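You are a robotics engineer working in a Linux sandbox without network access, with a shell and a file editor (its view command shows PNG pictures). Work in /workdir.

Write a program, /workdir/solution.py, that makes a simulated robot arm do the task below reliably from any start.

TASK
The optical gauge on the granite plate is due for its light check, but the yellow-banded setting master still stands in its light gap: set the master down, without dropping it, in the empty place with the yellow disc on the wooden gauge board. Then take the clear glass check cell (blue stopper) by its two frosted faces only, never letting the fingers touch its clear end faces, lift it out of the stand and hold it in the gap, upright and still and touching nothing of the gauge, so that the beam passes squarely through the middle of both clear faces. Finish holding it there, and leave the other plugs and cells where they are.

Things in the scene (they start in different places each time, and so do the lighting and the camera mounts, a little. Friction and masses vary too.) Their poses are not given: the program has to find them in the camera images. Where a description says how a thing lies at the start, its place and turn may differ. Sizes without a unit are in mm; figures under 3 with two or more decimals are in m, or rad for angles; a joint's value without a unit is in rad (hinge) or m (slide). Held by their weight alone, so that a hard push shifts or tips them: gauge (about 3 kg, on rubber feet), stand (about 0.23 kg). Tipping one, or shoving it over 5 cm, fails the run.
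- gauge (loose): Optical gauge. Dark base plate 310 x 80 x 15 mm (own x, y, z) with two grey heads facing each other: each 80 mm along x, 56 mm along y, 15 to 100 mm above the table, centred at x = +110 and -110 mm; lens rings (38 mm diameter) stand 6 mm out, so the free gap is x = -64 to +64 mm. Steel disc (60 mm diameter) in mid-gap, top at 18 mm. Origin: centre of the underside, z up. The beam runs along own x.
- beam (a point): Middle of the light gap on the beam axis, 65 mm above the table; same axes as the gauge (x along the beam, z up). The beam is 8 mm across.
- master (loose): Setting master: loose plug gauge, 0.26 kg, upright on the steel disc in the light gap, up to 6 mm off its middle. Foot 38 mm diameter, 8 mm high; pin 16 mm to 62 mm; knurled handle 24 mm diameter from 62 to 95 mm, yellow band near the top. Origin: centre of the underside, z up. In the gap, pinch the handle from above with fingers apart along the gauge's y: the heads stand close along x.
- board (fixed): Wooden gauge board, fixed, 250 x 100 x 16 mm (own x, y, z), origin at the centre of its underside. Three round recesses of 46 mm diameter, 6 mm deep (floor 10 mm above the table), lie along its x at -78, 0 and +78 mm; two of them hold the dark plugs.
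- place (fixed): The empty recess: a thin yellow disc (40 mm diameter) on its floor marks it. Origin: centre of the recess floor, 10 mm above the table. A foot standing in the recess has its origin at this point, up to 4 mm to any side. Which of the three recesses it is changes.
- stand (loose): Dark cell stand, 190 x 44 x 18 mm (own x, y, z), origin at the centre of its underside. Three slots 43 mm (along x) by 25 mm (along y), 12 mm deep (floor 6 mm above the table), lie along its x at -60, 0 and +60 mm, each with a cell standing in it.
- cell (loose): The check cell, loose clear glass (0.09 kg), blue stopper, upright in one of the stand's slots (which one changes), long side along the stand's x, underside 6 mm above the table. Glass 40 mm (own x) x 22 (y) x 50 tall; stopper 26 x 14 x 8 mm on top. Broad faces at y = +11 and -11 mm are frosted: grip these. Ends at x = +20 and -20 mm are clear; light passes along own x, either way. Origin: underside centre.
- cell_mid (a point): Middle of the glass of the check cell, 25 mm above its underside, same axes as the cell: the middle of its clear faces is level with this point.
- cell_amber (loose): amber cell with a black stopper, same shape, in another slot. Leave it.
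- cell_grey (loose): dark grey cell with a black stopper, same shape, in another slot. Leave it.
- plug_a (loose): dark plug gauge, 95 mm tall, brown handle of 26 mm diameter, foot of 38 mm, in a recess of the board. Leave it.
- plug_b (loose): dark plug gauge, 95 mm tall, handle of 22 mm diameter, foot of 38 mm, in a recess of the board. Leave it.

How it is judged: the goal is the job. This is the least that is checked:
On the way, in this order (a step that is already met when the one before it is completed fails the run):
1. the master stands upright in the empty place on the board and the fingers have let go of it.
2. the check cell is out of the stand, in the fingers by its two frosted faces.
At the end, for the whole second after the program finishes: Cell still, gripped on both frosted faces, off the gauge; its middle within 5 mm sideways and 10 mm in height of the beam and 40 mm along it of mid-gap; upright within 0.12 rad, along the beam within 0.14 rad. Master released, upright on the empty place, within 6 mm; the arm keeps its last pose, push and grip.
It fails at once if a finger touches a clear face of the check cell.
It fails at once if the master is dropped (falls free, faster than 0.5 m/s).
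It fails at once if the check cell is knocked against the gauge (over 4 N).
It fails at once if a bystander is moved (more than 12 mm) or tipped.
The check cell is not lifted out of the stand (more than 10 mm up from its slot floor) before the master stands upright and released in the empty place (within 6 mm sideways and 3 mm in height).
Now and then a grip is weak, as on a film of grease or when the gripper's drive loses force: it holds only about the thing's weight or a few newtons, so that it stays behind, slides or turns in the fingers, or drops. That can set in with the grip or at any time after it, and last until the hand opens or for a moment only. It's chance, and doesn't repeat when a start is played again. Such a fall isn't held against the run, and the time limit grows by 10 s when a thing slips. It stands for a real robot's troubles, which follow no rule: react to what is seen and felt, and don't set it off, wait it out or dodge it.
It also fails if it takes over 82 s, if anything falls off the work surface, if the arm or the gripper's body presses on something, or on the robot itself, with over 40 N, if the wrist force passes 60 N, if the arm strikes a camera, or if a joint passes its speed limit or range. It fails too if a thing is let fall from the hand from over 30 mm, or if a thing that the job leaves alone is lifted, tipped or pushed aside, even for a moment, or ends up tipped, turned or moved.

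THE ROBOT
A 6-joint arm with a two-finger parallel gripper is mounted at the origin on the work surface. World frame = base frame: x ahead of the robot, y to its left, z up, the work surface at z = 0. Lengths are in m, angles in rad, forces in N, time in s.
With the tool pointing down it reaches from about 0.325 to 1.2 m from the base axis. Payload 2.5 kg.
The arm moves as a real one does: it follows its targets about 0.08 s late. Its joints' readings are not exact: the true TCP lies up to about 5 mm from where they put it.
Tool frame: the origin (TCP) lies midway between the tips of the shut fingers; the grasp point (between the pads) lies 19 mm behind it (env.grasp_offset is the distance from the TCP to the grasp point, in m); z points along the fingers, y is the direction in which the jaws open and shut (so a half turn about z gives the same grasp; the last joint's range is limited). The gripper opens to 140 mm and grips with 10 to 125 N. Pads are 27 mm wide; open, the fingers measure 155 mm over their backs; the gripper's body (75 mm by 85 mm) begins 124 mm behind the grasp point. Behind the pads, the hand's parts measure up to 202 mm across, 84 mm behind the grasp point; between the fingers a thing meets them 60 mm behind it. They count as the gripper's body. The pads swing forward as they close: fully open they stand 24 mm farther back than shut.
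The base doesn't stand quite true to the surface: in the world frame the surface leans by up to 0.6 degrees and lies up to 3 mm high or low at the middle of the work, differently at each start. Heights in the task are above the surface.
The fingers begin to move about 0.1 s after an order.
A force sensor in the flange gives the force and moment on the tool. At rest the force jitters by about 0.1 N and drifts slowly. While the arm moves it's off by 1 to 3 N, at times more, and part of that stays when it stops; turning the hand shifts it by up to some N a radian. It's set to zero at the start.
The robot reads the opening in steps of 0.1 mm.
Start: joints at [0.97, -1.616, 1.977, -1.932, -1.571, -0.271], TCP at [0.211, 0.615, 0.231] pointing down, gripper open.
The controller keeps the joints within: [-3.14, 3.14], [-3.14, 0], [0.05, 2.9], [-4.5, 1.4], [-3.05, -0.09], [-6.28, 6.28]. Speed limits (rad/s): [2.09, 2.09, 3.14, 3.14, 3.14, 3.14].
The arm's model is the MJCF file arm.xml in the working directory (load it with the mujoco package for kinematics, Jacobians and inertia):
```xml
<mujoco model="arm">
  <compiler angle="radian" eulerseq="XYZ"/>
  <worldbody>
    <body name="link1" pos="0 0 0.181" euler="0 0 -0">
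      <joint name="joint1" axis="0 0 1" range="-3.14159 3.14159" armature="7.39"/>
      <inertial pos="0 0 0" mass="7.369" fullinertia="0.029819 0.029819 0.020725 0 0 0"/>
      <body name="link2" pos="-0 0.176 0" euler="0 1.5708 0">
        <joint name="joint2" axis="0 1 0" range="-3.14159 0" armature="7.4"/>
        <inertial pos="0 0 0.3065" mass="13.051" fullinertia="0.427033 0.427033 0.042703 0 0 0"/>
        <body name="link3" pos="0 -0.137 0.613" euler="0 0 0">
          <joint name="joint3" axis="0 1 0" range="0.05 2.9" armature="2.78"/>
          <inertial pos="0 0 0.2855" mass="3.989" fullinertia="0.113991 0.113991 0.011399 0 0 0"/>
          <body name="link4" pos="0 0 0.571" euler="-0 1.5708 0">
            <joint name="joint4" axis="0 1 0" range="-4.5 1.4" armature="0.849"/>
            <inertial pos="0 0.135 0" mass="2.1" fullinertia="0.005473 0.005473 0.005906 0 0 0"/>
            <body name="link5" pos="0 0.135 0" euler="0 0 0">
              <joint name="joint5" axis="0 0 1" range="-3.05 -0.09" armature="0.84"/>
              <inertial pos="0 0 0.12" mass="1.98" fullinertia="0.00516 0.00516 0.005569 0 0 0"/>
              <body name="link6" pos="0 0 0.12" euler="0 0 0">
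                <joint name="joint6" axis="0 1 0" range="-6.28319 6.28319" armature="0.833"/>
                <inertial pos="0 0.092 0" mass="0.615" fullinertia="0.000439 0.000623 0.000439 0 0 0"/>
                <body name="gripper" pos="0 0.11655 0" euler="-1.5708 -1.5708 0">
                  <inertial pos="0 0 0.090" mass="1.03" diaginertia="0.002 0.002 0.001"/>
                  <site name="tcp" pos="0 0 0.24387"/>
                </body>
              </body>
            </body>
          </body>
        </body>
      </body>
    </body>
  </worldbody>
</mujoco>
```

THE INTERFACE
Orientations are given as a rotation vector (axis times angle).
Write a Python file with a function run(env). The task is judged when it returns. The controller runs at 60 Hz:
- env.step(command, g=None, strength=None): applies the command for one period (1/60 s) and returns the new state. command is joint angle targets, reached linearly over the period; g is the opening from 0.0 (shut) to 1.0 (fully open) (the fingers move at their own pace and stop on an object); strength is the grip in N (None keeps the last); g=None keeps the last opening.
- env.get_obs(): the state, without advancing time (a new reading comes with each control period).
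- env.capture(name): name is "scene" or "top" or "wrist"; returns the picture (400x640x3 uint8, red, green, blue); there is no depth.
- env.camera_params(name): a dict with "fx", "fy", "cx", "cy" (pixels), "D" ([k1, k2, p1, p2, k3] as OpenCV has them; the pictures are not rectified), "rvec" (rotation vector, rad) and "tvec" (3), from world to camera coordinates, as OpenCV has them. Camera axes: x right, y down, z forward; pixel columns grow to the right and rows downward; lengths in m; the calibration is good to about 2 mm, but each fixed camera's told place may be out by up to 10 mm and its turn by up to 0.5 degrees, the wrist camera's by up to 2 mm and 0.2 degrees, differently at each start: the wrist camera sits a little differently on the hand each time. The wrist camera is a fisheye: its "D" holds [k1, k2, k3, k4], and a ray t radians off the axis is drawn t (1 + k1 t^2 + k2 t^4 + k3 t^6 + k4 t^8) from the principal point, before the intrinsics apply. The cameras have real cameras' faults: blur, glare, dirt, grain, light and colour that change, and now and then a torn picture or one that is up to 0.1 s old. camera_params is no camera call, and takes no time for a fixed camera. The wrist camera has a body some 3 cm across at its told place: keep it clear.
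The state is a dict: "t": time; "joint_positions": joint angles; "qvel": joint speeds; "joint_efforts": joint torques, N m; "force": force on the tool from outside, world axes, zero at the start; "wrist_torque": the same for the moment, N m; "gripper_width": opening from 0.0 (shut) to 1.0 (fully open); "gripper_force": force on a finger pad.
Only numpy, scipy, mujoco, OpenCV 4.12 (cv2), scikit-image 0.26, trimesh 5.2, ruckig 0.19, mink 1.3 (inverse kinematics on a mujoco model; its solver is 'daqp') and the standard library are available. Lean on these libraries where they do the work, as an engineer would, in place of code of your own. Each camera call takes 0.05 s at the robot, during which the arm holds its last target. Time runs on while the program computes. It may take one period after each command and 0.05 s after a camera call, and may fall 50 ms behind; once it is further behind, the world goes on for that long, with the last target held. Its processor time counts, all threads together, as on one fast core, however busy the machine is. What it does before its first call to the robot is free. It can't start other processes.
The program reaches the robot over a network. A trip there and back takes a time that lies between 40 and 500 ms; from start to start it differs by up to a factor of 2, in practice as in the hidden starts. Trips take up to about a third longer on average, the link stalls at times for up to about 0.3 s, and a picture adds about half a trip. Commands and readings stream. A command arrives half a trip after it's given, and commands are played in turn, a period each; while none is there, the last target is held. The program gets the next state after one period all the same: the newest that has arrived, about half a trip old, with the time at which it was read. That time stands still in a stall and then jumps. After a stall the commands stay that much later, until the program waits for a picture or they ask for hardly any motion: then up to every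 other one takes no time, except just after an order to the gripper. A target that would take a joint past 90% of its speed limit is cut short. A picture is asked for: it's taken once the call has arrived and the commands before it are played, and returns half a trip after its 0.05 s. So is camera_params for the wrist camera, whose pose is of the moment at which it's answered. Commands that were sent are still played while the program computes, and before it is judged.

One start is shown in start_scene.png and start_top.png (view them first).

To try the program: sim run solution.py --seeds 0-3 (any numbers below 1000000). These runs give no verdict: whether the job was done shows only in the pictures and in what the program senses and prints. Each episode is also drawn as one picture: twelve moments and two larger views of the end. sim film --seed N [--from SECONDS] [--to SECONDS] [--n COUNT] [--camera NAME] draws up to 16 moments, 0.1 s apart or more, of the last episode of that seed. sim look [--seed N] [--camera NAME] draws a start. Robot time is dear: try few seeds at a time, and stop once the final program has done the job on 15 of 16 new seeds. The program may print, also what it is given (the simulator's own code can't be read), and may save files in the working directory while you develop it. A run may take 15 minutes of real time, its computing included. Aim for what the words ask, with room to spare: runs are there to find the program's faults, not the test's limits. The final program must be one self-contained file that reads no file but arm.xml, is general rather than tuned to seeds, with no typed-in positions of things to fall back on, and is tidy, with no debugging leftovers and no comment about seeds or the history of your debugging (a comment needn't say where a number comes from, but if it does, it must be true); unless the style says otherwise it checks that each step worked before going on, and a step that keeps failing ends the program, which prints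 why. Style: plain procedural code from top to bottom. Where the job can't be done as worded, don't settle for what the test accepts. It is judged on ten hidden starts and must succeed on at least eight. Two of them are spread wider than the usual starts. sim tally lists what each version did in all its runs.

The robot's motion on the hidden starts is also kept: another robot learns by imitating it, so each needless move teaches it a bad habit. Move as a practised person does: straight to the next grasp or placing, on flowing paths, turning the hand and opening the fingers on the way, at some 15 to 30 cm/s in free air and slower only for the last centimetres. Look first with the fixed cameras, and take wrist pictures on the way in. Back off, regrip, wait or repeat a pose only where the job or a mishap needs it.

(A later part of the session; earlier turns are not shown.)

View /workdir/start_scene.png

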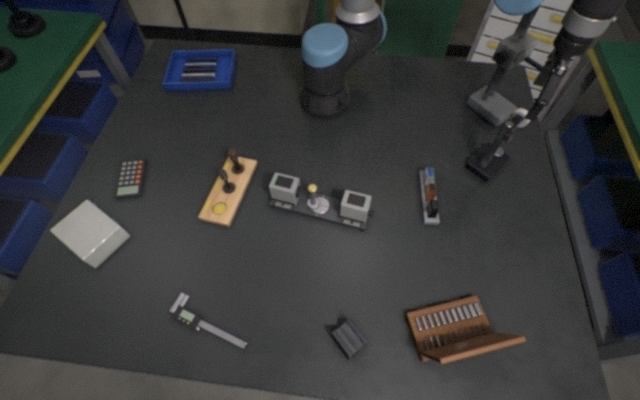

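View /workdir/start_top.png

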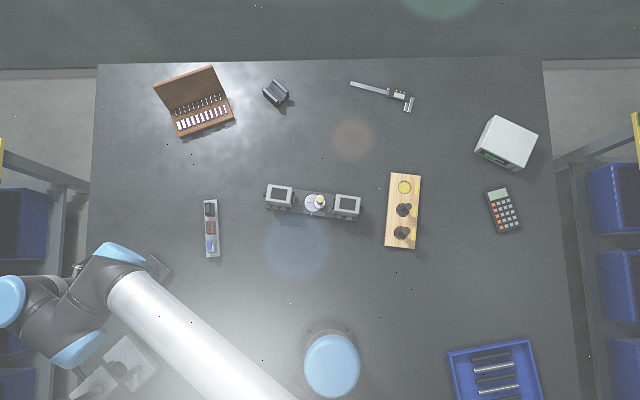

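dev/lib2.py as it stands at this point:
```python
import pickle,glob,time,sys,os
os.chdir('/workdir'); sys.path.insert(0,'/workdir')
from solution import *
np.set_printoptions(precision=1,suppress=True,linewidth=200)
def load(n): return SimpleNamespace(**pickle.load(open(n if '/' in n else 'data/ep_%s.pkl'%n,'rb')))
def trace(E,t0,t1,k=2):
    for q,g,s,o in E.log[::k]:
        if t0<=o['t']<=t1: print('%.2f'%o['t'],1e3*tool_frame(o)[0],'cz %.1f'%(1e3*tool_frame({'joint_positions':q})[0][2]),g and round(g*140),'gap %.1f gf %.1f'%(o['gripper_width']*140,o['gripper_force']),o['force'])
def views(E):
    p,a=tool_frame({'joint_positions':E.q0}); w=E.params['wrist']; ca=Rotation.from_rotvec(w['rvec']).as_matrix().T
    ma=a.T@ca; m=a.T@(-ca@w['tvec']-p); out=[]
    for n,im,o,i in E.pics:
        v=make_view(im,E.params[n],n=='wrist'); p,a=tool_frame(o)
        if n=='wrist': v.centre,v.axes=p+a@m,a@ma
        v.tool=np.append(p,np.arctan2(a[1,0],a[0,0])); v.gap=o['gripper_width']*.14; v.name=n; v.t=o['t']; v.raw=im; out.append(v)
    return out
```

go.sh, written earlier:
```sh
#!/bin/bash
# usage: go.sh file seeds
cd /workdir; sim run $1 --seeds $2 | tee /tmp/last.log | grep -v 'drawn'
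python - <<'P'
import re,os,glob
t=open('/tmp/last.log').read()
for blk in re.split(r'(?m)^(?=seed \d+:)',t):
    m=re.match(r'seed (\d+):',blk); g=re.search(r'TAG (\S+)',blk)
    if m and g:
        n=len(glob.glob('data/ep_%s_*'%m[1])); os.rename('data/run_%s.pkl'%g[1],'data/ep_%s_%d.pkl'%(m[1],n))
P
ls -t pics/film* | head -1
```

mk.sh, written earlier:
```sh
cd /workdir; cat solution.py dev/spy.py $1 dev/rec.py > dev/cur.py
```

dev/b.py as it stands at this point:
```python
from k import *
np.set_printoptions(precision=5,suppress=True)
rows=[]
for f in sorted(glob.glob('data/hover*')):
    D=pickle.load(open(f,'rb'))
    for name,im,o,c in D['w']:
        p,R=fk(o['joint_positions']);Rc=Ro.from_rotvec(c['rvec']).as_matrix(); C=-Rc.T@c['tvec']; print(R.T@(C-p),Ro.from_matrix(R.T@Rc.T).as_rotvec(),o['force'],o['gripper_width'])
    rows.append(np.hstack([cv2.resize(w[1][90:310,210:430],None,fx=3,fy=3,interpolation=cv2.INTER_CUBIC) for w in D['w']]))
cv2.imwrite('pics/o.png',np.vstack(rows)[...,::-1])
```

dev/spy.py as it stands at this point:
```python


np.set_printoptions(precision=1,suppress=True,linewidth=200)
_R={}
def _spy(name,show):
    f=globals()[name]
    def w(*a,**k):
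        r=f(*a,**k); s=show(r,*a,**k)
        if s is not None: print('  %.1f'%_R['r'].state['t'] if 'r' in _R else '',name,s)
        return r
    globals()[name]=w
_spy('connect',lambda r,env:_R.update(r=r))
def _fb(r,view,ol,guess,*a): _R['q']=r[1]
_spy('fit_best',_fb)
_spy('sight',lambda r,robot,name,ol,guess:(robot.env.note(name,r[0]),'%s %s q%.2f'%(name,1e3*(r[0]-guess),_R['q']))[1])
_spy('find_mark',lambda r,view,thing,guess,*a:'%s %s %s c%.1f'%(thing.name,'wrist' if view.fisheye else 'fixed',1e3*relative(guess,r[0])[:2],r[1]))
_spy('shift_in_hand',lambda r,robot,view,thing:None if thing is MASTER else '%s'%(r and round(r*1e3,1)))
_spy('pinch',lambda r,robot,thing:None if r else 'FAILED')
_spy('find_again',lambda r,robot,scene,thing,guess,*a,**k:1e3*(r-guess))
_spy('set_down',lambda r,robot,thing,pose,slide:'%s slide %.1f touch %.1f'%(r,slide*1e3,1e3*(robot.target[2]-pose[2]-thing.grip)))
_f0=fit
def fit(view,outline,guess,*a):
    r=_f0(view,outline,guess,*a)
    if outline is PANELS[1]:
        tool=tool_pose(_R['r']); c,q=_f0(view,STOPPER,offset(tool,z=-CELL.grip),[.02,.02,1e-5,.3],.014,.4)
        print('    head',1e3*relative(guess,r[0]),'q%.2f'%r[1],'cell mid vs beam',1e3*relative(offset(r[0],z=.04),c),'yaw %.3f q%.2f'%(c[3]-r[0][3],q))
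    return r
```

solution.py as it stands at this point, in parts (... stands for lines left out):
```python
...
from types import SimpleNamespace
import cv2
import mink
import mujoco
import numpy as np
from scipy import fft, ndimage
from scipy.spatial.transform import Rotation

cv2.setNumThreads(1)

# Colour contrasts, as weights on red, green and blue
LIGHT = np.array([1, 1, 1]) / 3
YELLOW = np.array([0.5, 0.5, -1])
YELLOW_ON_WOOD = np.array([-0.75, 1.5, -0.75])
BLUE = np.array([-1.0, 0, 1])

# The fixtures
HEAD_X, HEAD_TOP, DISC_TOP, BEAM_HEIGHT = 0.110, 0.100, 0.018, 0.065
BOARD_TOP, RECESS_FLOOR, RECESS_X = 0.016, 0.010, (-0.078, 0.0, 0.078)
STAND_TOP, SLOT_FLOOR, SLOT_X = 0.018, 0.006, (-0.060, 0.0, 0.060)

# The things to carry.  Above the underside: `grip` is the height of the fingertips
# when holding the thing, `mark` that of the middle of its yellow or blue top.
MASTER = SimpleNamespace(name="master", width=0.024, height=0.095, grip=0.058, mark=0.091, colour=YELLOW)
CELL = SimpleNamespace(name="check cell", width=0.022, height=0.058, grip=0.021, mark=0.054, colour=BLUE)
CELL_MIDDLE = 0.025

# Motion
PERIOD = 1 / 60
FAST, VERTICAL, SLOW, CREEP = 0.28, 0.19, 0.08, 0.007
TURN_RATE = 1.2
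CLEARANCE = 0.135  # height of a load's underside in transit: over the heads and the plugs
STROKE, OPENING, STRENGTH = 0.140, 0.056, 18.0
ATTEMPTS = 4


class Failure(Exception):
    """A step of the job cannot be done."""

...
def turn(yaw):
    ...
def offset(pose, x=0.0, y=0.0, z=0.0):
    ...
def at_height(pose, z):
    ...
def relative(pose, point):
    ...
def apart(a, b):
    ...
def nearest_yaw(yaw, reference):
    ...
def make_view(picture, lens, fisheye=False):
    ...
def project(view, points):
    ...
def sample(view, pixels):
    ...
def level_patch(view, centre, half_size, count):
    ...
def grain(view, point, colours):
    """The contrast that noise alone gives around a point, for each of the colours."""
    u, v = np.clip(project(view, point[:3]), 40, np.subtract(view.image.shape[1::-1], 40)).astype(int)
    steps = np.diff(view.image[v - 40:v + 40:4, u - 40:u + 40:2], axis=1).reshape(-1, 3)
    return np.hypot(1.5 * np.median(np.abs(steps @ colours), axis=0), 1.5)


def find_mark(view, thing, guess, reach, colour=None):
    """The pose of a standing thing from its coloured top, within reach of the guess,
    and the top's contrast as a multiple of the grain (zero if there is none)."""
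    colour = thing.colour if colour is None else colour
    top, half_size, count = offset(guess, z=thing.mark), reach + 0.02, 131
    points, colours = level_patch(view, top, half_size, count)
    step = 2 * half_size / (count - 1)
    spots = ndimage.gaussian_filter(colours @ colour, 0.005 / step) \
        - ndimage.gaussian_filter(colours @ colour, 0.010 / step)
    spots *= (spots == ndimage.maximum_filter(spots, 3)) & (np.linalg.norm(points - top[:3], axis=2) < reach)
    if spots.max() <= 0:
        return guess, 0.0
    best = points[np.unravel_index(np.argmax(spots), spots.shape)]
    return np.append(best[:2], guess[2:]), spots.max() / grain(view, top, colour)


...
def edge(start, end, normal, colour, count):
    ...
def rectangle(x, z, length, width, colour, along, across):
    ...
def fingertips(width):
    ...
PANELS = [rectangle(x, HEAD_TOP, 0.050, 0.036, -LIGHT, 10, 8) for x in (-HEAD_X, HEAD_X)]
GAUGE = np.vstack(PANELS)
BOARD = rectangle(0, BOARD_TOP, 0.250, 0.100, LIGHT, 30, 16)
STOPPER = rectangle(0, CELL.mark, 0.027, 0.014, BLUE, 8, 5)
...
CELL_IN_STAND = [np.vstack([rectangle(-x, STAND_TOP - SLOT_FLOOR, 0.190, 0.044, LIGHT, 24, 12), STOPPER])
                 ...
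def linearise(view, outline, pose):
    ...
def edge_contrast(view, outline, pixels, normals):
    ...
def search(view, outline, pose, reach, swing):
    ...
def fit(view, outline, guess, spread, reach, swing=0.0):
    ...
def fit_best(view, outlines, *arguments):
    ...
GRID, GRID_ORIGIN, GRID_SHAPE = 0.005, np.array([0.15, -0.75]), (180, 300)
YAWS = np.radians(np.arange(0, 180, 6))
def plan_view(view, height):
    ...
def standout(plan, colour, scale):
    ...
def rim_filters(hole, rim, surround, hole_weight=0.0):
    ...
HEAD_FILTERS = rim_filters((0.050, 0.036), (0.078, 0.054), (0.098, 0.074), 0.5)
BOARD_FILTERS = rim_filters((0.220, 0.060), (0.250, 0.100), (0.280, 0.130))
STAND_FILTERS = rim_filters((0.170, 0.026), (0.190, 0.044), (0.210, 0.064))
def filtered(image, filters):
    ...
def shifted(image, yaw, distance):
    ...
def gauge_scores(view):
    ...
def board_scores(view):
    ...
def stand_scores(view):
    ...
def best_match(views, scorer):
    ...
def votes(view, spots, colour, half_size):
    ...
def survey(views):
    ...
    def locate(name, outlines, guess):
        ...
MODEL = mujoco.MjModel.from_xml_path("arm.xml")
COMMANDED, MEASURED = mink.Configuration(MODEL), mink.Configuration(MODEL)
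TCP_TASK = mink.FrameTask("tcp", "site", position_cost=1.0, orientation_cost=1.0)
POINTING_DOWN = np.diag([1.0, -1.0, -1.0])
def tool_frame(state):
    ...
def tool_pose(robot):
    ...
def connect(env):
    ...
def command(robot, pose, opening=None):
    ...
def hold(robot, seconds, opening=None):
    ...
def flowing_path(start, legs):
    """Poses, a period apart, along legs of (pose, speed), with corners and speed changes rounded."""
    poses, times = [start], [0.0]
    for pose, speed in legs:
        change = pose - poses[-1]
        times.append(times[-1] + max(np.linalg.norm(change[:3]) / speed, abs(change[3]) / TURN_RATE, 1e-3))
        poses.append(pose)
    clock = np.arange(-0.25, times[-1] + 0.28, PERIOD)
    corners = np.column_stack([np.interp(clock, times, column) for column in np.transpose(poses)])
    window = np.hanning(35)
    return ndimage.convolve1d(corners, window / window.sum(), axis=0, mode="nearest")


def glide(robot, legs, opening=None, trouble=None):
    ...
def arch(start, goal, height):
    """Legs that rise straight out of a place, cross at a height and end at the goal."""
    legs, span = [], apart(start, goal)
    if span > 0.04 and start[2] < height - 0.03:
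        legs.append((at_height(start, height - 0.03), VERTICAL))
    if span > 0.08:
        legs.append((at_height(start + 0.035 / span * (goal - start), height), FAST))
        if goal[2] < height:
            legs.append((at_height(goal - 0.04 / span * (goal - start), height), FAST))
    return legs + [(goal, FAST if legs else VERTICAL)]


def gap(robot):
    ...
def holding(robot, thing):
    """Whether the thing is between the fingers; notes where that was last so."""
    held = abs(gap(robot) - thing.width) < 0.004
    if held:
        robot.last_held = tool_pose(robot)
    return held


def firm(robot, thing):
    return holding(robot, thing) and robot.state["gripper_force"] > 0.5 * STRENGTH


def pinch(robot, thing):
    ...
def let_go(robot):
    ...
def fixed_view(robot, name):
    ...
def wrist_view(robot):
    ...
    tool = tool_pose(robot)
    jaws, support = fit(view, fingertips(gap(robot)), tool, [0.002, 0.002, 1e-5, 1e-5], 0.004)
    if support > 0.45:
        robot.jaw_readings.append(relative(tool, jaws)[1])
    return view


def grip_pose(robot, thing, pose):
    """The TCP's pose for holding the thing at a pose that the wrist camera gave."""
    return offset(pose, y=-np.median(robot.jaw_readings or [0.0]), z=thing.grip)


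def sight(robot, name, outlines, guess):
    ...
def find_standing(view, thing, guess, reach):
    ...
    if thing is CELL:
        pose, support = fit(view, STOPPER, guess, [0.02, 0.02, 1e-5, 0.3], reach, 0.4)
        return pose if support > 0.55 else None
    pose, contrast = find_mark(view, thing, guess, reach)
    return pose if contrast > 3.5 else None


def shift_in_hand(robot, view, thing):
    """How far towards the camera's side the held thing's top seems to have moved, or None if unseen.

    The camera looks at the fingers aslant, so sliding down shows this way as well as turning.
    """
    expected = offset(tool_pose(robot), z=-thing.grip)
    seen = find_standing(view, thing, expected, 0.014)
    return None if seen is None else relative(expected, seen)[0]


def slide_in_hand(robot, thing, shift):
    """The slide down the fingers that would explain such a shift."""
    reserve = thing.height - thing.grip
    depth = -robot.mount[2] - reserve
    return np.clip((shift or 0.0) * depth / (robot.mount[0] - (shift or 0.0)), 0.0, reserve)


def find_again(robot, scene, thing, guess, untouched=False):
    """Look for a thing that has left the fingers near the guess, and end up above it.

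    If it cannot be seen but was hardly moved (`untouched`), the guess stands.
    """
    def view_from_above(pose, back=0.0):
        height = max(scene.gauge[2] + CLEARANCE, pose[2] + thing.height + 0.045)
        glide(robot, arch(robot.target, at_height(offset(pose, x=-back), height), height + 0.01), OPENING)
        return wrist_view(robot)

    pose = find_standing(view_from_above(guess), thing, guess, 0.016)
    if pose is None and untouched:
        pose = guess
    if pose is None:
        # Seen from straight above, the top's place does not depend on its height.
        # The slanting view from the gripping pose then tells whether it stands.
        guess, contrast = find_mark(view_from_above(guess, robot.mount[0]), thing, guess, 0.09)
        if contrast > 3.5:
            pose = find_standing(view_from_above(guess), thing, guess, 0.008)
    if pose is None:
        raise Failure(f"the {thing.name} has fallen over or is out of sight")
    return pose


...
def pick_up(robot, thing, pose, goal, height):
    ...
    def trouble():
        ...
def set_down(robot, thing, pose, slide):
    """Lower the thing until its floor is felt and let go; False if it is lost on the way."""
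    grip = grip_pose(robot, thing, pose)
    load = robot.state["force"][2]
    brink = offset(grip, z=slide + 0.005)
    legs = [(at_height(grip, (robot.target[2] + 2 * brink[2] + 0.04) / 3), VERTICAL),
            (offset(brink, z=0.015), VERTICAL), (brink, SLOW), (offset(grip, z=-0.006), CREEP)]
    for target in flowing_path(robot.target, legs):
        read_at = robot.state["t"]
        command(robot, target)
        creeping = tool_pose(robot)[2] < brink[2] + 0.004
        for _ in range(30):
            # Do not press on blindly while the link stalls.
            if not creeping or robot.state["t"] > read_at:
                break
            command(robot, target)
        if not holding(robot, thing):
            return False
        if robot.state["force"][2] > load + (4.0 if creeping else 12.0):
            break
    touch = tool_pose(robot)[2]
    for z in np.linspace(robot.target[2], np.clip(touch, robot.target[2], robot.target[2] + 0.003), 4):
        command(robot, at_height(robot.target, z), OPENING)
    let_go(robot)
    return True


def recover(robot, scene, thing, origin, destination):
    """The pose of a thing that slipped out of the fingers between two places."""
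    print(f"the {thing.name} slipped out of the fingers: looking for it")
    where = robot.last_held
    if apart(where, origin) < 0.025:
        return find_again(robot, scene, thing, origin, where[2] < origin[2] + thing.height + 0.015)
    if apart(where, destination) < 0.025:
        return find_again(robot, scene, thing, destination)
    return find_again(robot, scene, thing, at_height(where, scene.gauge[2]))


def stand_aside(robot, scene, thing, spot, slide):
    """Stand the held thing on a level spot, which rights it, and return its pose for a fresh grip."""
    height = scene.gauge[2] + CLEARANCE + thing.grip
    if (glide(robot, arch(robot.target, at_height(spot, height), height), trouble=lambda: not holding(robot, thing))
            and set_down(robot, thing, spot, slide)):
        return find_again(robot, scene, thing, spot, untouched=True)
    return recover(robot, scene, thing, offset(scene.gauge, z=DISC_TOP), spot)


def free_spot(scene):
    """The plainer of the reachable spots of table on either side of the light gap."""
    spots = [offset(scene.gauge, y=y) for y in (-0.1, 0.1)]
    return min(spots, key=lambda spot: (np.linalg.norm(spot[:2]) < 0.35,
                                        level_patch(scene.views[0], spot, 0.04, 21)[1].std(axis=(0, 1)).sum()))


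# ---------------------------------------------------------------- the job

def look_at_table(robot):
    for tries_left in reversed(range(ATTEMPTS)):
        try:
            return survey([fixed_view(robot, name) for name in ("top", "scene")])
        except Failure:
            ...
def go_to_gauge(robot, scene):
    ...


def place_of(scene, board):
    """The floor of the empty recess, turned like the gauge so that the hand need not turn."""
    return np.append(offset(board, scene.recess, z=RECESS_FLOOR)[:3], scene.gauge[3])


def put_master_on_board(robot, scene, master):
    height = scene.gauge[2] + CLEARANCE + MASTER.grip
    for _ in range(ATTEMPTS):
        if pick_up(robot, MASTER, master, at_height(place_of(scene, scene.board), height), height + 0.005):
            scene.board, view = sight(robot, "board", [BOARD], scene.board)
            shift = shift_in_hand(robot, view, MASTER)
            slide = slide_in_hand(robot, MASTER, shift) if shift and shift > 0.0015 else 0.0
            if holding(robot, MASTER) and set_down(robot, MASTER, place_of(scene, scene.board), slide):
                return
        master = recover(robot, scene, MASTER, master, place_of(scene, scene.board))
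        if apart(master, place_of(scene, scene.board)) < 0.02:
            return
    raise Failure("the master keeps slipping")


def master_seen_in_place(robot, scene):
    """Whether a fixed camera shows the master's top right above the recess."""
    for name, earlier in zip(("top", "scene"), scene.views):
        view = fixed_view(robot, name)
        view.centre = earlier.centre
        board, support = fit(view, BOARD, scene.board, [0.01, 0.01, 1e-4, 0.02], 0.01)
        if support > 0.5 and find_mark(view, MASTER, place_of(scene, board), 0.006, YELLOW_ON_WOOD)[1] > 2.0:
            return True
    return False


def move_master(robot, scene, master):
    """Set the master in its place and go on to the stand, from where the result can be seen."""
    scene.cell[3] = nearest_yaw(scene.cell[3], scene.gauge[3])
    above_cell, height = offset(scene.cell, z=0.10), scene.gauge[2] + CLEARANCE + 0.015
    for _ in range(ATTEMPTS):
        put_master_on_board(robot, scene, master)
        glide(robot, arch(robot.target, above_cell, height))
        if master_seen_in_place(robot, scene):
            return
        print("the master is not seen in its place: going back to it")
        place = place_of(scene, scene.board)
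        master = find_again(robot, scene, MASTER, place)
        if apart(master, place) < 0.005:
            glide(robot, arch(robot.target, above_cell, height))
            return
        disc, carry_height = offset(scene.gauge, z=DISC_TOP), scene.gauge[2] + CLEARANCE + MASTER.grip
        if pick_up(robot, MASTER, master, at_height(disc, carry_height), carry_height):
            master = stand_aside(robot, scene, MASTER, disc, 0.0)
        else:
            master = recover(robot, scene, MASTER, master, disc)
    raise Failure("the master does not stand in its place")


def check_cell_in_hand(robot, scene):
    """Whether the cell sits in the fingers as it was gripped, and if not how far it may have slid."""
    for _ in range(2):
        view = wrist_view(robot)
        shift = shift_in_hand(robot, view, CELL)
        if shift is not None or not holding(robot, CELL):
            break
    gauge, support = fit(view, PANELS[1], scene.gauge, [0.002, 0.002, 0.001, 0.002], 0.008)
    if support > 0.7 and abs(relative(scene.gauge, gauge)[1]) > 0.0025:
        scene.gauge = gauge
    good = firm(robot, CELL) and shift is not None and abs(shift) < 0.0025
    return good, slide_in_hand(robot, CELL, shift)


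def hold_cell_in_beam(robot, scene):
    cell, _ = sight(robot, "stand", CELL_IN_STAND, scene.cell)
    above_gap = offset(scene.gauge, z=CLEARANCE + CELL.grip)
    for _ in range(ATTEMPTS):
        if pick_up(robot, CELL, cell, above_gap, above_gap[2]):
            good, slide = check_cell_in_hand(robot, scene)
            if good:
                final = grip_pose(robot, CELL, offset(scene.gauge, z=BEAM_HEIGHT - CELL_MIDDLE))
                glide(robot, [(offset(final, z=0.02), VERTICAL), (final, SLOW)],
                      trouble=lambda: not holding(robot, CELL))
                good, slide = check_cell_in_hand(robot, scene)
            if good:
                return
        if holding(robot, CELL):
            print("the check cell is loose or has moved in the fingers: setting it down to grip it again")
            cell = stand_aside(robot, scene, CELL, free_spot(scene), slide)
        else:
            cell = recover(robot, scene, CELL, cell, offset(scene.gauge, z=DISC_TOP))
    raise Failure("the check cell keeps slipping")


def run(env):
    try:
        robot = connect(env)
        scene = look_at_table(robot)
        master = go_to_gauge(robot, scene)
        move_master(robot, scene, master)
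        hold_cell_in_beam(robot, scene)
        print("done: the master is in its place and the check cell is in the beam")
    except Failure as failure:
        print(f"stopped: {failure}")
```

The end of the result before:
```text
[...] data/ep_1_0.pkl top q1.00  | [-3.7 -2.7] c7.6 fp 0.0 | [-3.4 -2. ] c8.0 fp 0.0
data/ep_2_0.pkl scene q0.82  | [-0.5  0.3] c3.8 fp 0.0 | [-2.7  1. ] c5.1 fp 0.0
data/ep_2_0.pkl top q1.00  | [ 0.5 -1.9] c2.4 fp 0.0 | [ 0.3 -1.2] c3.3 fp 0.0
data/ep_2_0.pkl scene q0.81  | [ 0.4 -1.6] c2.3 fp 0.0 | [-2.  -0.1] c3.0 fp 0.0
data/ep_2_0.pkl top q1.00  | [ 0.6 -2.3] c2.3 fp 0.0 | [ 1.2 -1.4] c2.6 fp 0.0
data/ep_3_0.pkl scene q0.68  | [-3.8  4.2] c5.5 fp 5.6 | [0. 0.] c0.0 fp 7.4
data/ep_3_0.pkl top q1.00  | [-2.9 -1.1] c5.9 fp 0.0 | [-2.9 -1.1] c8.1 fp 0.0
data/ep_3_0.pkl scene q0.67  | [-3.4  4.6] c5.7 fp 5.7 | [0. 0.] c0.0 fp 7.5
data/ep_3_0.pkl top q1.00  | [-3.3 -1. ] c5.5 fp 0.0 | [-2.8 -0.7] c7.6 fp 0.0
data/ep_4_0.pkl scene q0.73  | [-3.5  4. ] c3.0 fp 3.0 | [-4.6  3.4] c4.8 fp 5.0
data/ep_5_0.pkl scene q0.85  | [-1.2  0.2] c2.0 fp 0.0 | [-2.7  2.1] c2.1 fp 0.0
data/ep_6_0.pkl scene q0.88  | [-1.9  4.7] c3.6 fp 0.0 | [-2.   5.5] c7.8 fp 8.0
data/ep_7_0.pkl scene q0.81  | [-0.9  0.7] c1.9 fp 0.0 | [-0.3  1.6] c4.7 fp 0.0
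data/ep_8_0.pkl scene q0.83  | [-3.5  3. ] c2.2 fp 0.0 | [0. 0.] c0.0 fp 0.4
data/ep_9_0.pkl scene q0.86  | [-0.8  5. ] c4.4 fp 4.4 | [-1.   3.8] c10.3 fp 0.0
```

```bash
cd /workdir; cat > dev/ed.py <<'E'
def edit(pairs,f='/workdir/solution.py'):
    s=open(f).read()
    for a,b in pairs:
        assert s.count(a)==1,(s.count(a),a); s=s.replace(a,b)
    open(f,'w').write(s)
E
cat > /tmp/e1.py <<'E'
import sys; sys.path.insert(0,'/workdir/dev'); from ed import edit
edit([
("YELLOW_ON_WOOD = np.array([-0.75, 1.5, -0.75])\n",""),
("0.006, YELLOW_ON_WOOD)[1] > 2.0","0.006)[1] > 1.5"),
('''def find_mark(view, thing, guess, reach, colour=None):
    """The pose of a standing thing from its coloured top, within reach of the guess,
    and the top's contrast as a multiple of the grain (zero if there is none)."""
    colour = thing.colour if colour is None else colour
''','''def find_mark(view, thing, guess, reach):
    """The pose of a standing thing from its coloured top, within reach of the guess (the nearer
    the likelier), and the top's contrast as a multiple of the grain (zero if there is none)."""
'''),
('''    spots = ndimage.gaussian_filter(colours @ colour, 0.005 / step) \\
        - ndimage.gaussian_filter(colours @ colour, 0.010 / step)
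    spots *= (spots == ndimage.maximum_filter(spots, 3)) & (np.linalg.norm(points - top[:3], axis=2) < reach)
    if spots.max() <= 0:
        return guess, 0.0
    best = points[np.unravel_index(np.argmax(spots), spots.shape)]
    return np.append(best[:2], guess[2:]), spots.max() / grain(view, top, colour)
''','''    fine, coarse = (ndimage.gaussian_filter(colours @ thing.colour, size / step) for size in (0.005, 0.010))
    spots, distance = fine - coarse, np.linalg.norm(points - top[:3], axis=2) / reach
    spots *= (spots == ndimage.maximum_filter(spots, 3)) & (distance < 1)
    if spots.max() <= 0:
        return guess, 0.0
    best = np.unravel_index(np.argmax(spots * np.exp(-1.5 * distance ** 2)), spots.shape)
    return np.append(points[best][:2], guess[2:]), spots[best] / grain(view, top, thing.colour)
'''),
('''MASTER = SimpleNamespace(name="master", width=0.024, height=0.095, grip=0.058, mark=0.091, colour=YELLOW)
CELL = SimpleNamespace(name="check cell", width=0.022, height=0.058, grip=0.021, mark=0.054, colour=BLUE)
''','''MASTER = SimpleNamespace(name="master", width=0.024, top_width=0.024, height=0.095,
                         grip=0.058, mark=0.091, colour=YELLOW)
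CELL = SimpleNamespace(name="check cell", width=0.022, top_width=0.014, height=0.058,
                       grip=0.021, mark=0.054, colour=BLUE)
'''),
("CLEARANCE = 0.135  # height of a load's underside in transit: over the heads and the plugs\n",
 "CLEARANCE = 0.145  # height of a load's underside in transit: over heads and plugs even if it slides\nBASE_DISTANCE = 0.38  # paths bend around the robot's base\n"),
('''    window = np.hanning(35)
''','''    radius = np.linalg.norm(corners[:, :2], axis=1, keepdims=True)
    corners[:, :2] *= np.maximum(1, min(BASE_DISTANCE, radius[0, 0], radius[-1, 0]) / radius)
    window = np.hanning(35)
'''),
('''    """Whether the thing is between the fingers; notes where that was last so."""
    held = abs(gap(robot) - thing.width) < 0.004
''','''    """Whether the thing is between the fingers, if only by its top; notes where that was last so."""
    held = thing.top_width - 0.003 < gap(robot) < thing.width + 0.004
'''),
('''    return holding(robot, thing) and robot.state["gripper_force"] > 0.5 * STRENGTH''',
 '''    """Whether the fingers press on the thing's body with a fair share of the force ordered."""
    return abs(gap(robot) - thing.width) < 0.003 and robot.state["gripper_force"] > 0.5 * STRENGTH'''),
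("(robot.target[2] + 2 * brink[2] + 0.04) / 3","(robot.target[2] + brink[2]) / 2"),
('''    height = scene.gauge[2] + CLEARANCE + thing.grip
    if (glide(robot, arch(robot.target, at_height(spot, height), height), trouble=lambda: not holding(robot, thing))
            and set_down(robot, thing, spot, slide)):
        return find_again(robot, scene, thing, spot, untouched=True)
''','''    above = offset(spot, z=thing.grip + 0.08)
    legs = [(at_height(robot.target, max(robot.target[2], above[2])), VERTICAL), (above, VERTICAL)]
    if glide(robot, legs, trouble=lambda: not holding(robot, thing)):
        hold(robot, 0.2)
        if set_down(robot, thing, spot, slide):
            return find_again(robot, scene, thing, spot, untouched=True)
'''),
('''    good = firm(robot, CELL) and shift is not None and abs(shift) < 0.0025
    return good, slide_in_hand(robot, CELL, shift)''','''    if shift is None and holding(robot, CELL):
        print("the stopper cannot be made out: going by the feel of the grip")
    return firm(robot, CELL) and abs(shift or 0.0) < 0.0025, slide_in_hand(robot, CELL, shift or 0.0)'''),
("np.clip((shift or 0.0) * depth / (robot.mount[0] - (shift or 0.0)), 0.0, reserve)","np.clip(shift * depth / (robot.mount[0] - shift), 0.0, reserve)"),
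("scene.gauge[2] + CLEARANCE + 0.015","scene.gauge[2] + CLEARANCE"),
])
E
python /tmp/e1.py
cat > dev/fault.py <<'E'

# dev only: emulated mishaps, made with the gripper's ordinary commands
_F=dict(done=set(),n=0)
_cmd=command
def command(robot,pose,opening=None):
    env=robot.env; t=robot.state['t']; F=_F
    if opening is not None: F['g']=opening
    grip=F.get('grip'); th=F.get('thing'); fake=None; nm=th and th.name[0]
    def on(k): return k in FAULTS and k not in F['done'] and k.endswith(nm or '?') and F.get('g')==0
    def end(k): F['done'].add(k); F['n']=0; print('   FAULT',k,'over at %.1f'%t)
    if on('stay_m') or on('stay_c'):
        if tool_pose(robot)[2]>grip[2]+.025: end('stay_'+nm); opening=0.
        elif pose[2]>grip[2]+.00002: opening=th.width+.002; fake=True
    elif (on('slide_m') or on('slide_c')) and apart(pose,grip)>.15:
        F['n']+=1; opening=th.width+.0003; fake=True
        if F['n']>SLIDE_N: end('slide_'+nm); opening=0.
    elif on('drop_c') and apart(pose,grip)>.15 and pose[2]<.068:
        F['n']+=1; opening=th.width+.004
        if F['n']>14: end('drop_c'); opening=0.
    elif on('drop_m') and apart(pose,grip)>.2 and F.get('sighted'):
        F['n']+=1; opening=th.width+.004
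        if F['n']>10: end('drop_m'); opening=0.
    _cmd(robot,pose,opening)
    if fake: robot.state=dict(robot.state,gripper_width=(th.width-.001)/STROKE,gripper_force=18.)
_pu=pick_up
def pick_up(robot,thing,pose,*a):
    _F['grip']=grip_pose(robot,thing,pose); _F['thing']=thing; return _pu(robot,thing,pose,*a)
_sd=set_down
def set_down(robot,thing,pose,slide):
    _F['sighted']=True
    if 'rim_m' in FAULTS and 'rim_m' not in _F['done']: _F['done'].add('rim_m'); pose=offset(pose,x=.008)
    return _sd(robot,thing,pose,slide)
E
t(){ (echo "FAULTS=$1; SLIDE_N=${3:-5}"; cat dev/fault.py) > /tmp/f.py; bash dev/mk.sh /tmp/f.py; dev/go.sh dev/cur.py $2; }
declare -f t > dev/t.sh
t "['stay_m','stay_c']" 15; t "['slide_m','slide_c']" 16;  t "['rim_m','drop_c']" 17
```

```text
seed 15: ran (29.2 s, 0.28 s of it while the program computed)
  peaks (forces smoothed over 0.04 s; joint_speed as a share of its limit): {'wrist_N': 15.86, 'joint_speed': 0.44}
  printed:
      3.8 sight gauge [-6.  -3.5 -2.8 -8.1] q0.89
      3.8 find_mark master wrist [-1.1 -1.9] c7.0
      3.8 find_mark master fixed [ 0.1 -3.2] c18.6
      3.8 find_mark master fixed [-0.3 -1.7] c7.9
       FAULT stay_m over at 6.0
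    the master slipped out of the fingers: looking for it
      7.7 find_mark master wrist [0. 0.] c7.1
      7.7 find_again [0. 0. 0. 0.]
      12.3 sight board [-1.3 -0.5 -1.6 -5.1] q0.91
      12.3 find_mark master wrist [-0.5  3.7] c14.1
      14.3 set_down True slide 0.0 touch 2.0
      17.6 find_mark master fixed [0.9 1.1] c7.3
      18.1 sight stand [  2.4  -0.3   1.  -16.2] q0.98
       FAULT stay_c over at 20.3
    the check cell slipped out of the fingers: looking for it
      21.6 find_again [ 0.  -0.3 -0.  -7.4]
      26.2 shift_in_hand -0.2
        head [-0.   0.2 -0.1] q1.00 cell mid vs beam [ -0.2   2.3 105. ] yaw -0.002 q1.00
      27.8 shift_in_hand -0.3
        head [ 0.4 -0.6  0.2] q1.00 cell mid vs beam [-0.7  0.5 -0.2] yaw -0.018 q1.00
    done: the master is in its place and the check cell is in the beam
    TAG 38322824_223567
1 run
pics/film_49_15.png
seed 16: ran (21.52 s, 0.26 s of it while the program computed)
  peaks (forces smoothed over 0.04 s; joint_speed as a share of its limit): {'wrist_N': 55.38, 'joint_speed': 0.34}
  printed:
      4.7 sight gauge [-4.3 -0.8  0.4 -4.7] q0.83
      4.7 find_mark master wrist [-0.3 -4.7] c11.4
      4.7 find_mark master fixed [ 2.1 -5.2] c4.6
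      4.7 find_mark master fixed [ 0.2 -2.3] c7.6
       FAULT slide_m over at 7.8
      9.1 sight board [-0.7  1.3  1.8 -5.4] q0.79
      9.1 find_mark master wrist [7.2 1.2] c5.6
      10.5 set_down True slide 21.2 touch 28.0
      13.4 find_mark master fixed [0. 0.] c0.0
      13.4 find_mark master fixed [0. 0.] c0.0
    the master is not seen in its place: going back to it
      17.4 find_mark master wrist [0. 0.] c0.0
      18.8 find_mark master wrist [ 5.2 -1.2] c6.8
      20.1 find_mark master wrist [0. 0.] c0.0
    stopped: the master has fallen over or is out of sight
    TAG 42181543_223584
1 run
pics/film_50_16.png
seed 17: ran (21.1 s, 0.3 s of it while the program computed)
  peaks (forces smoothed over 0.04 s; joint_speed as a share of its limit): {'wrist_N': 24.47, 'joint_speed': 0.36}
  printed:
      4.1 sight gauge [ -1.2  -4.    0.2 -11.4] q0.88
      4.1 find_mark master wrist [0.6 1.6] c21.0
      4.1 find_mark master fixed [1.5 0.1] c23.5
      4.1 find_mark master fixed [1.3 3.2] c10.5
      8.6 sight board [ -0.8   0.3  -3.2 -11.5] q0.85
      8.6 find_mark master wrist [-0.6  0.5] c21.0
      10.2 set_down True slide 0.0 touch 5.9
      13.5 find_mark master fixed [0. 0.] c0.0
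      13.5 find_mark master fixed [0. 0.] c0.0
    the master is not seen in its place: going back to it
      17.4 find_mark master wrist [0. 0.] c0.0
      18.5 find_mark master wrist [ 1.8 -1.5] c10.4
      19.8 find_mark master wrist [0. 0.] c0.0
    stopped: the master has fallen over or is out of sight
    TAG 43873153_223600
1 run
pics/film_51_17.png
```

```bash
cd /workdir; cat > dev/w.py <<'E'
from lib2 import *
rows=[]
for n in sys.argv[1:]:
    r=[]
    for v in views(load(n)):
        if v.fisheye:
            a=v.raw[150:250,275:360]; a=np.clip(a*(255/np.percentile(a,99.5)),0,255).astype(np.uint8); a=cv2.resize(a,None,fx=3.6,fy=3.6,interpolation=cv2.INTER_CUBIC); cv2.putText(a,'%s %.1f'%(n,v.t),(3,14),0,.5,(255,0,0)); r.append(a)
    r+=[r[0]*0]*(-len(r)%6); rows+=[np.hstack(r[i:i+6]) for i in range(0,len(r),6)]
cv2.imwrite('pics/o.png',np.vstack(rows)[...,::-1])
E
python dev/w.py 16_0 17_0; cd dev; python -c "
from lib2 import *
trace(load('16_0'),9.8,10.7,2)"; cd ..; sim film --seed 16 --from 9 --to 11.2 --n 12 --camera wrist
```

View /workdir/pics/o.png

```text
9.81 [ 668.1 -247.7  163.2] cz 118.5 None gap 21.8 gf 18.2 [ 0.9 -1.4 -1.2]
9.83 [ 668.1 -247.6  158.5] cz 114.1 None gap 21.8 gf 18.2 [ 1.6 -0.9 -1.7]
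9.83 [ 668.1 -247.6  158.5] cz 110.2 None gap 21.8 gf 18.2 [ 1.6 -0.9 -1.7]
9.87 [ 668.1 -247.5  152.1] cz 106.8 None gap 21.8 gf 18.2 [ 1.8 -0.2 -2.4]
9.93 [ 668.  -247.4  141.2] cz 104.0 None gap 21.8 gf 18.2 [ 0.8 -0.1 -1.2]
9.96 [ 668.  -247.3  135.2] cz 101.7 None gap 21.8 gf 18.2 [ 0.2  1.6 -2.6]
9.99 [ 668.  -247.3  129.5] cz 99.8 None gap 21.8 gf 18.2 [ 0.3  0.7 -3.2]
10.03 [ 667.9 -247.3  124.1] cz 98.4 None gap 21.8 gf 18.2 [ 0.6 -0.3 -2.6]
10.06 [ 667.9 -247.2  119.1] cz 97.3 None gap 21.8 gf 18.2 [ 1.1 -1.2 -3.3]
10.07 [ 667.9 -247.2  116.8] cz 96.5 None gap 21.8 gf 18.2 [ 1.   0.1 -4.2]
10.11 [ 667.9 -247.2  112.6] cz 95.9 None gap 21.8 gf 18.2 [ 0.2 -0.4 -2.6]
10.17 [ 667.8 -247.2  106.3] cz 95.4 None gap 21.8 gf 18.5 [-0.4  0.1 -0.3]
10.18 [ 668.  -247.2  105. ] cz 95.3 56 gap 21.8 gf 21.3 [ 1.3  9.2 36. ]
10.22 [ 669.5 -247.7  104.2] cz 97.3 56 gap 21.8 gf 22.2 [ 4.   9.9 43.3]
10.24 [ 670.4 -248.1  103.7] cz 98.3 56 gap 21.8 gf 22.6 [ 4.2  9.4 43.3]
10.28 [ 671.1 -248.5  102.8] cz 98.3 56 gap 21.8 gf 24.0 [ 3.5  9.5 47.3]
10.32 [ 671.7 -248.7  101.7] cz 98.3 56 gap 21.8 gf 25.9 [ 4.3 11.8 53.6]
10.37 [ 671.9 -248.8  100.9] cz 98.3 56 gap 21.8 gf 26.3 [ 5.2 11.9 50.2]
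10.40 [ 672.1 -248.8  100.5] cz 98.3 56 gap 21.9 gf 27.4 [ 4.5 13.5 57. ]
10.44 [ 672.2 -248.8  100.5] cz 98.3 56 gap 21.8 gf 26.9 [ 4.8 11.8 48.6]
10.47 [ 671.8 -248.7  100.9] cz 98.3 56 gap 21.8 gf 25.0 [ 5.   7.7 32. ]
10.51 [ 670.7 -248.4  100.7] cz 98.3 56 gap 27.7 gf 0.0 [ 0.4 -0.3 -0.1]
10.54 [ 669.3 -247.9   99.6] cz 98.3 None gap 35.9 gf 0.0 [-0.1 -0.3 -0.8]
10.57 [ 668.7 -247.6   99. ] cz 98.3 None gap 44.2 gf 0.0 [ 0.5 -0.1  0.3]
10.61 [ 668.4 -247.5   98.6] cz 98.4 None gap 52.5 gf 0.0 [ 0.4 -0.1  0.2]
10.64 [ 668.3 -247.4   98.5] cz 98.8 None gap 55.7 gf 0.0 [ 0.7 -0.1  0.2]
10.67 [ 668.2 -247.4   98.4] cz 99.4 None gap 55.9 gf 0.0 [ 0.6 -0.3  0.2]
10.70 [ 668.2 -247.4   98.3] cz 100.6 None gap 56.0 gf 0.0 [ 0.6 -0.3  0.2]
picture: /workdir/pics/part_1_16.png
```

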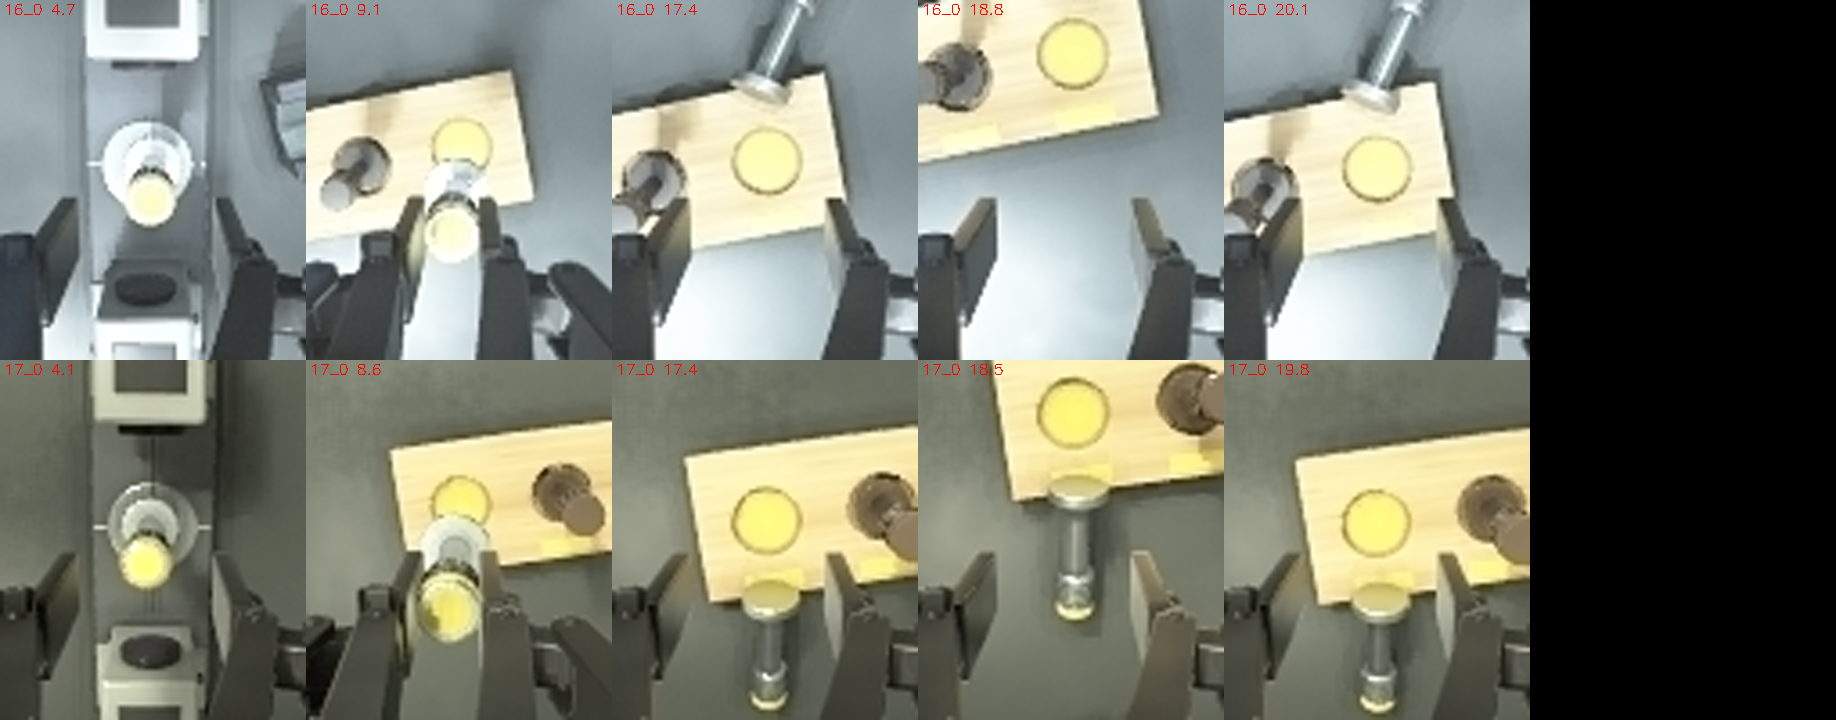

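```bash
cd /workdir; cat > /tmp/e1.py <<'E'
import sys; sys.path.insert(0,'/workdir/dev'); from ed import edit
s=open('/workdir/solution.py').read()
def between(a,b): return s[s.index(a):s.index(b)]
edit([
("0.140, 0.056, 18.0","0.140, 0.056, 13.0"),
('> 0.5 * STRENGTH','> 0.6 * STRENGTH'),
("    return legs + [(goal, FAST if legs else VERTICAL)]","    return legs + [(goal, VERTICAL if goal[2] < height - 0.03 else FAST)]"),
(between("def shift_in_hand","def find_again"),'''def shift_in_hand(robot, view, thing):
    """How far towards the camera's side the held thing's top seems to have moved, or None if unseen.

    The camera looks at the fingers aslant, so sliding down shows this way as well as turning.
    """
    expected = offset(tool_pose(robot), y=jaw_error(robot), z=-thing.grip)
    seen = find_standing(view, thing, expected, 0.014)
    if seen is None or abs(relative(expected, seen)[1]) > 0.0035:
        return None
    return relative(expected, seen)[0]


'''),
('''def grip_pose(robot, thing, pose):''','''def jaw_error(robot):
    return np.median(robot.jaw_readings or [0.0])


def grip_pose(robot, thing, pose):'''),
("y=-np.median(robot.jaw_readings or [0.0])","y=-jaw_error(robot)"),
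(between("def set_down","def recover"),'''def touch_down(robot, thing, pose, shift):
    """Lower the thing until its floor is felt.

    Returns how much higher than expected that was, or None if the thing is lost on the way.
    A `shift` in the hand may mean that it hangs lower, so the creeping starts earlier.
    """
    grip = grip_pose(robot, thing, pose)
    load = robot.state["force"][2]
    brink = offset(grip, z=0.005 + np.clip(5 * (shift - 0.001), 0, thing.height - thing.grip))
    legs = [(offset(brink, z=0.015), VERTICAL), (brink, SLOW), (offset(grip, z=-0.006), CREEP)]
    for target in flowing_path(robot.target, legs):
        read_at = robot.state["t"]
        command(robot, target)
        creeping = tool_pose(robot)[2] < brink[2] + 0.004
        for _ in range(30):
            # Do not press on blindly while the link stalls.
            if not creeping or robot.state["t"] > read_at:
                break
            command(robot, target)
        if not holding(robot, thing):
            return None
        if robot.state["force"][2] > load + (4.0 if creeping else 12.0):
            break
    touch = tool_pose(robot)[2]
    for z in np.linspace(robot.target[2], np.clip(touch, robot.target[2], robot.target[2] + 0.006), 4)[1:]:
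        command(robot, at_height(robot.target, z))
    return touch - grip[2]


'''),
(between("def stand_aside","# ---------------------------------------------------------------- the job"),'''def stand_aside(robot, scene, thing, place, shift):
    """Stand the held thing on the table beside a place, which rights it; returns its pose for a fresh grip.

    The place's own y points to open table: the plainer of the reachable sides is taken.
    """
    print(f"the {thing.name} sits badly in the fingers: setting it down to grip it again")
    spots = [np.append(offset(place, y=y)[:3], robot.target[3]) for y in (-0.1, 0.1)]
    spot = min(spots, key=lambda s: (np.linalg.norm(s[:2]) < 0.35,
                                     level_patch(scene.views[0], s, 0.035, 21)[1].std(axis=(0, 1)).sum()))
    above = offset(spot, z=thing.grip + 0.07)
    legs = [(at_height(robot.target, max(robot.target[2], above[2])), VERTICAL), (above, VERTICAL)]
    if glide(robot, legs, trouble=lambda: not holding(robot, thing)):
        hold(robot, 0.2)
        if touch_down(robot, thing, spot, shift) is not None:
            let_go(robot)
            return find_again(robot, scene, thing, spot, untouched=True)
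    return recover(robot, scene, thing, spot, spot)


'''),
(between("def put_master_on_board","def master_seen_in_place"),'''def put_master_on_board(robot, scene, master):
    """Carry the master to the recess, and let go only if it is felt to stand on the floor:
    on the rim, 6 mm higher, it would topple."""
    height = scene.gauge[2] + CLEARANCE + MASTER.grip
    regripped = False
    for _ in range(ATTEMPTS):
        shift = 0.0
        if pick_up(robot, MASTER, master, offset(place_of(scene, scene.board), z=MASTER.grip + 0.06), height):
            scene.board, view = sight(robot, "board", [BOARD], scene.board)
            shift = shift_in_hand(robot, view, MASTER) or 0.0
            if holding(robot, MASTER) and (shift < 0.003 or regripped):
                early = touch_down(robot, MASTER, place_of(scene, scene.board), shift)
                # Met early with a fresh grip too, the floor is higher than it looked.
                if early is not None and early < (0.007 if regripped else 0.0045):
                    let_go(robot)
                    return
                shift = max(shift, 0.001 + (early or 0.0) / 5)
        if holding(robot, MASTER):
            master, regripped = stand_aside(robot, scene, MASTER, offset(scene.board, scene.recess), shift), True
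        else:
            master = recover(robot, scene, MASTER, master, place_of(scene, scene.board))
            if apart(master, place_of(scene, scene.board)) < 0.005:
                return
    raise Failure("the master cannot be set in its place")


'''),
(between("        if apart(master, place) < 0.005:","    raise Failure(\"the master does not stand"),'''        if apart(master, place) < 0.005:
            glide(robot, arch(robot.target, above_cell, height))
            return
'''),
(between("def check_cell_in_hand","def run(env)"),'''def check_cell_in_hand(robot, scene):
    """Whether the cell is held firmly and as it was gripped, and its shift in the hand.

    The same picture shows the nearer head, and so whether the gauge is where it was.
    """
    for _ in range(2):
        view = wrist_view(robot)
        shift = shift_in_hand(robot, view, CELL)
        if shift is not None or not holding(robot, CELL):
            break
    else:
        print("the stopper cannot be made out: going by the feel of the grip")
    gauge, support = fit(view, PANELS[1], scene.gauge, [0.002, 0.002, 0.001, 0.002], 0.008)
    if support > 0.7 and abs(relative(scene.gauge, gauge)[1]) > 0.0025:
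        scene.gauge = gauge
    return firm(robot, CELL) and abs(shift or 0.0) < 0.0025, shift or 0.0


def hold_cell_in_beam(robot, scene):
    def in_beam():
        return grip_pose(robot, CELL, offset(scene.gauge, z=BEAM_HEIGHT - CELL_MIDDLE))

    cell, _ = sight(robot, "stand", CELL_IN_STAND, scene.cell)
    for _ in range(ATTEMPTS):
        shift = 0.0
        # The first check is made where even a cell that has slid down stays off the gauge.
        if pick_up(robot, CELL, cell, offset(in_beam(), z=0.025), scene.gauge[2] + CLEARANCE + CELL.grip):
            good, shift = check_cell_in_hand(robot, scene)
            if good and glide(robot, [(in_beam(), SLOW)], trouble=lambda: not holding(robot, CELL)):
                good, shift = check_cell_in_hand(robot, scene)
                if good and apart(robot.target, in_beam()) < 0.0025:
                    return
                if good:
                    glide(robot, [(in_beam(), SLOW)])
                    return
        if holding(robot, CELL):
            cell = stand_aside(robot, scene, CELL, scene.gauge, shift)
        else:
            cell = recover(robot, scene, CELL, cell, offset(scene.gauge, z=DISC_TOP))
    raise Failure("the check cell keeps slipping")


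'''),
('''                if good and apart(robot.target, in_beam()) < 0.0025:
                    return
                if good:
                    glide(robot, [(in_beam(), SLOW)])
                    return
''','''                if good:
                    if apart(robot.target, in_beam()) > 0.002:
                        glide(robot, [(in_beam(), SLOW)])
                    return
'''),
])
edit([("_spy('set_down',lambda r,robot,thing,pose,slide:'%s slide %.1f touch %.1f'%(r,slide*1e3,1e3*(robot.target[2]-pose[2]-thing.grip)))","_spy('touch_down',lambda r,robot,thing,pose,shift:'shift %.1f early %s'%(shift*1e3,r and round(1e3*r,1)))")],'/workdir/dev/spy.py')
f=open('/workdir/dev/fault.py').read().replace('set_down','touch_down').replace('=18.','=13.'); open('/workdir/dev/fault.py','w').write(f)
E
python /tmp/e1.py; . dev/t.sh;  t "['slide_m','slide_c']" 16 4;  t "['rim_m','drop_c']" 17
```

```text
seed 16: ran (33.35 s, 0.26 s of it while the program computed)
  peaks (forces smoothed over 0.04 s; joint_speed as a share of its limit): {'wrist_N': 18.75, 'joint_speed': 0.34}
  printed:
      4.7 sight gauge [-4.3 -0.8  0.4 -4.7] q0.83
      4.7 find_mark master wrist [-0.3 -4.7] c11.4
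      4.7 find_mark master fixed [ 2.1 -5.2] c4.6
      4.7 find_mark master fixed [ 0.2 -2.3] c7.6
       FAULT slide_m over at 7.8
      9.3 sight board [-0.1  1.3  2.5 -5. ] q0.76
      9.3 find_mark master wrist [8.7 1.9] c3.9
    the master sits badly in the fingers: setting it down to grip it again
      14.8 touch_down shift 8.7 early 19.8
      16.4 find_mark master wrist [ 3.6 -2.4] c4.0
      16.4 find_again [2.8 3.3 0.  0. ]
      20.4 sight board [-0.1  0.3  0.3 -0.1] q0.72
      20.4 find_mark master wrist [1.  0.6] c2.9
      22.1 touch_down shift 0.0 early -0.6
      25.6 find_mark master fixed [-2.2 -1.8] c1.5
      25.6 find_mark master fixed [0. 0.] c0.0
    the master is not seen in its place: going back to it
      29.6 find_mark master wrist [0. 0.] c0.0
      30.8 find_mark master wrist [-3.5  1.4] c9.0
      32.0 find_mark master wrist [0. 0.] c0.0
    stopped: the master has fallen over or is out of sight
    TAG 42181543_223778
1 run
pics/film_52_16.png
seed 17: ran (35.48 s, 0.26 s of it while the program computed)
  peaks (forces smoothed over 0.04 s; joint_speed as a share of its limit): {'wrist_N': 20.72, 'joint_speed': 0.48}
  printed:
      4.1 sight gauge [ -1.2  -3.9   0.3 -11.4] q0.88
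      4.1 find_mark master wrist [0.6 1.6] c21.3
      4.1 find_mark master fixed [1.5 0.1] c23.5
      4.1 find_mark master fixed [1.3 3.2] c10.5
      8.8 sight board [ -0.5  -0.1  -3.3 -11.9] q0.83
      8.8 find_mark master wrist [-0.5 -0.6] c19.9
      9.7 touch_down shift -0.5 early 6.1
    the master sits badly in the fingers: setting it down to grip it again
      13.6 touch_down shift 2.2 early 0.7
      15.1 find_mark master wrist [1.1 0.1] c17.9
      15.1 find_again [0.  1.1 0.  0. ]
      18.9 sight board [-0.  -0.  -0.5 -0.1] q0.82
      18.9 find_mark master wrist [-1.  -0.6] c20.3
      20.6 touch_down shift -1.0 early -0.3
      24.4 find_mark master fixed [ 0.9 -1.1] c16.0
      24.9 sight stand [ 1.9 -3.1  3.9 -8. ] q0.94
      29.7 shift_in_hand 0.6
        head [-0.  -0.1  0.2] q1.00 cell mid vs beam [ 0.7 -0.2 24.7] yaw 0.037 q1.00
       FAULT drop_c over at 30.4
    the check cell slipped out of the fingers: looking for it
      32.8 find_mark check cell wrist [ 52.  -31.1] c4.1
    stopped: the check cell has fallen over or is out of sight
    TAG 43873153_223806
1 run
pics/film_53_17.png
```

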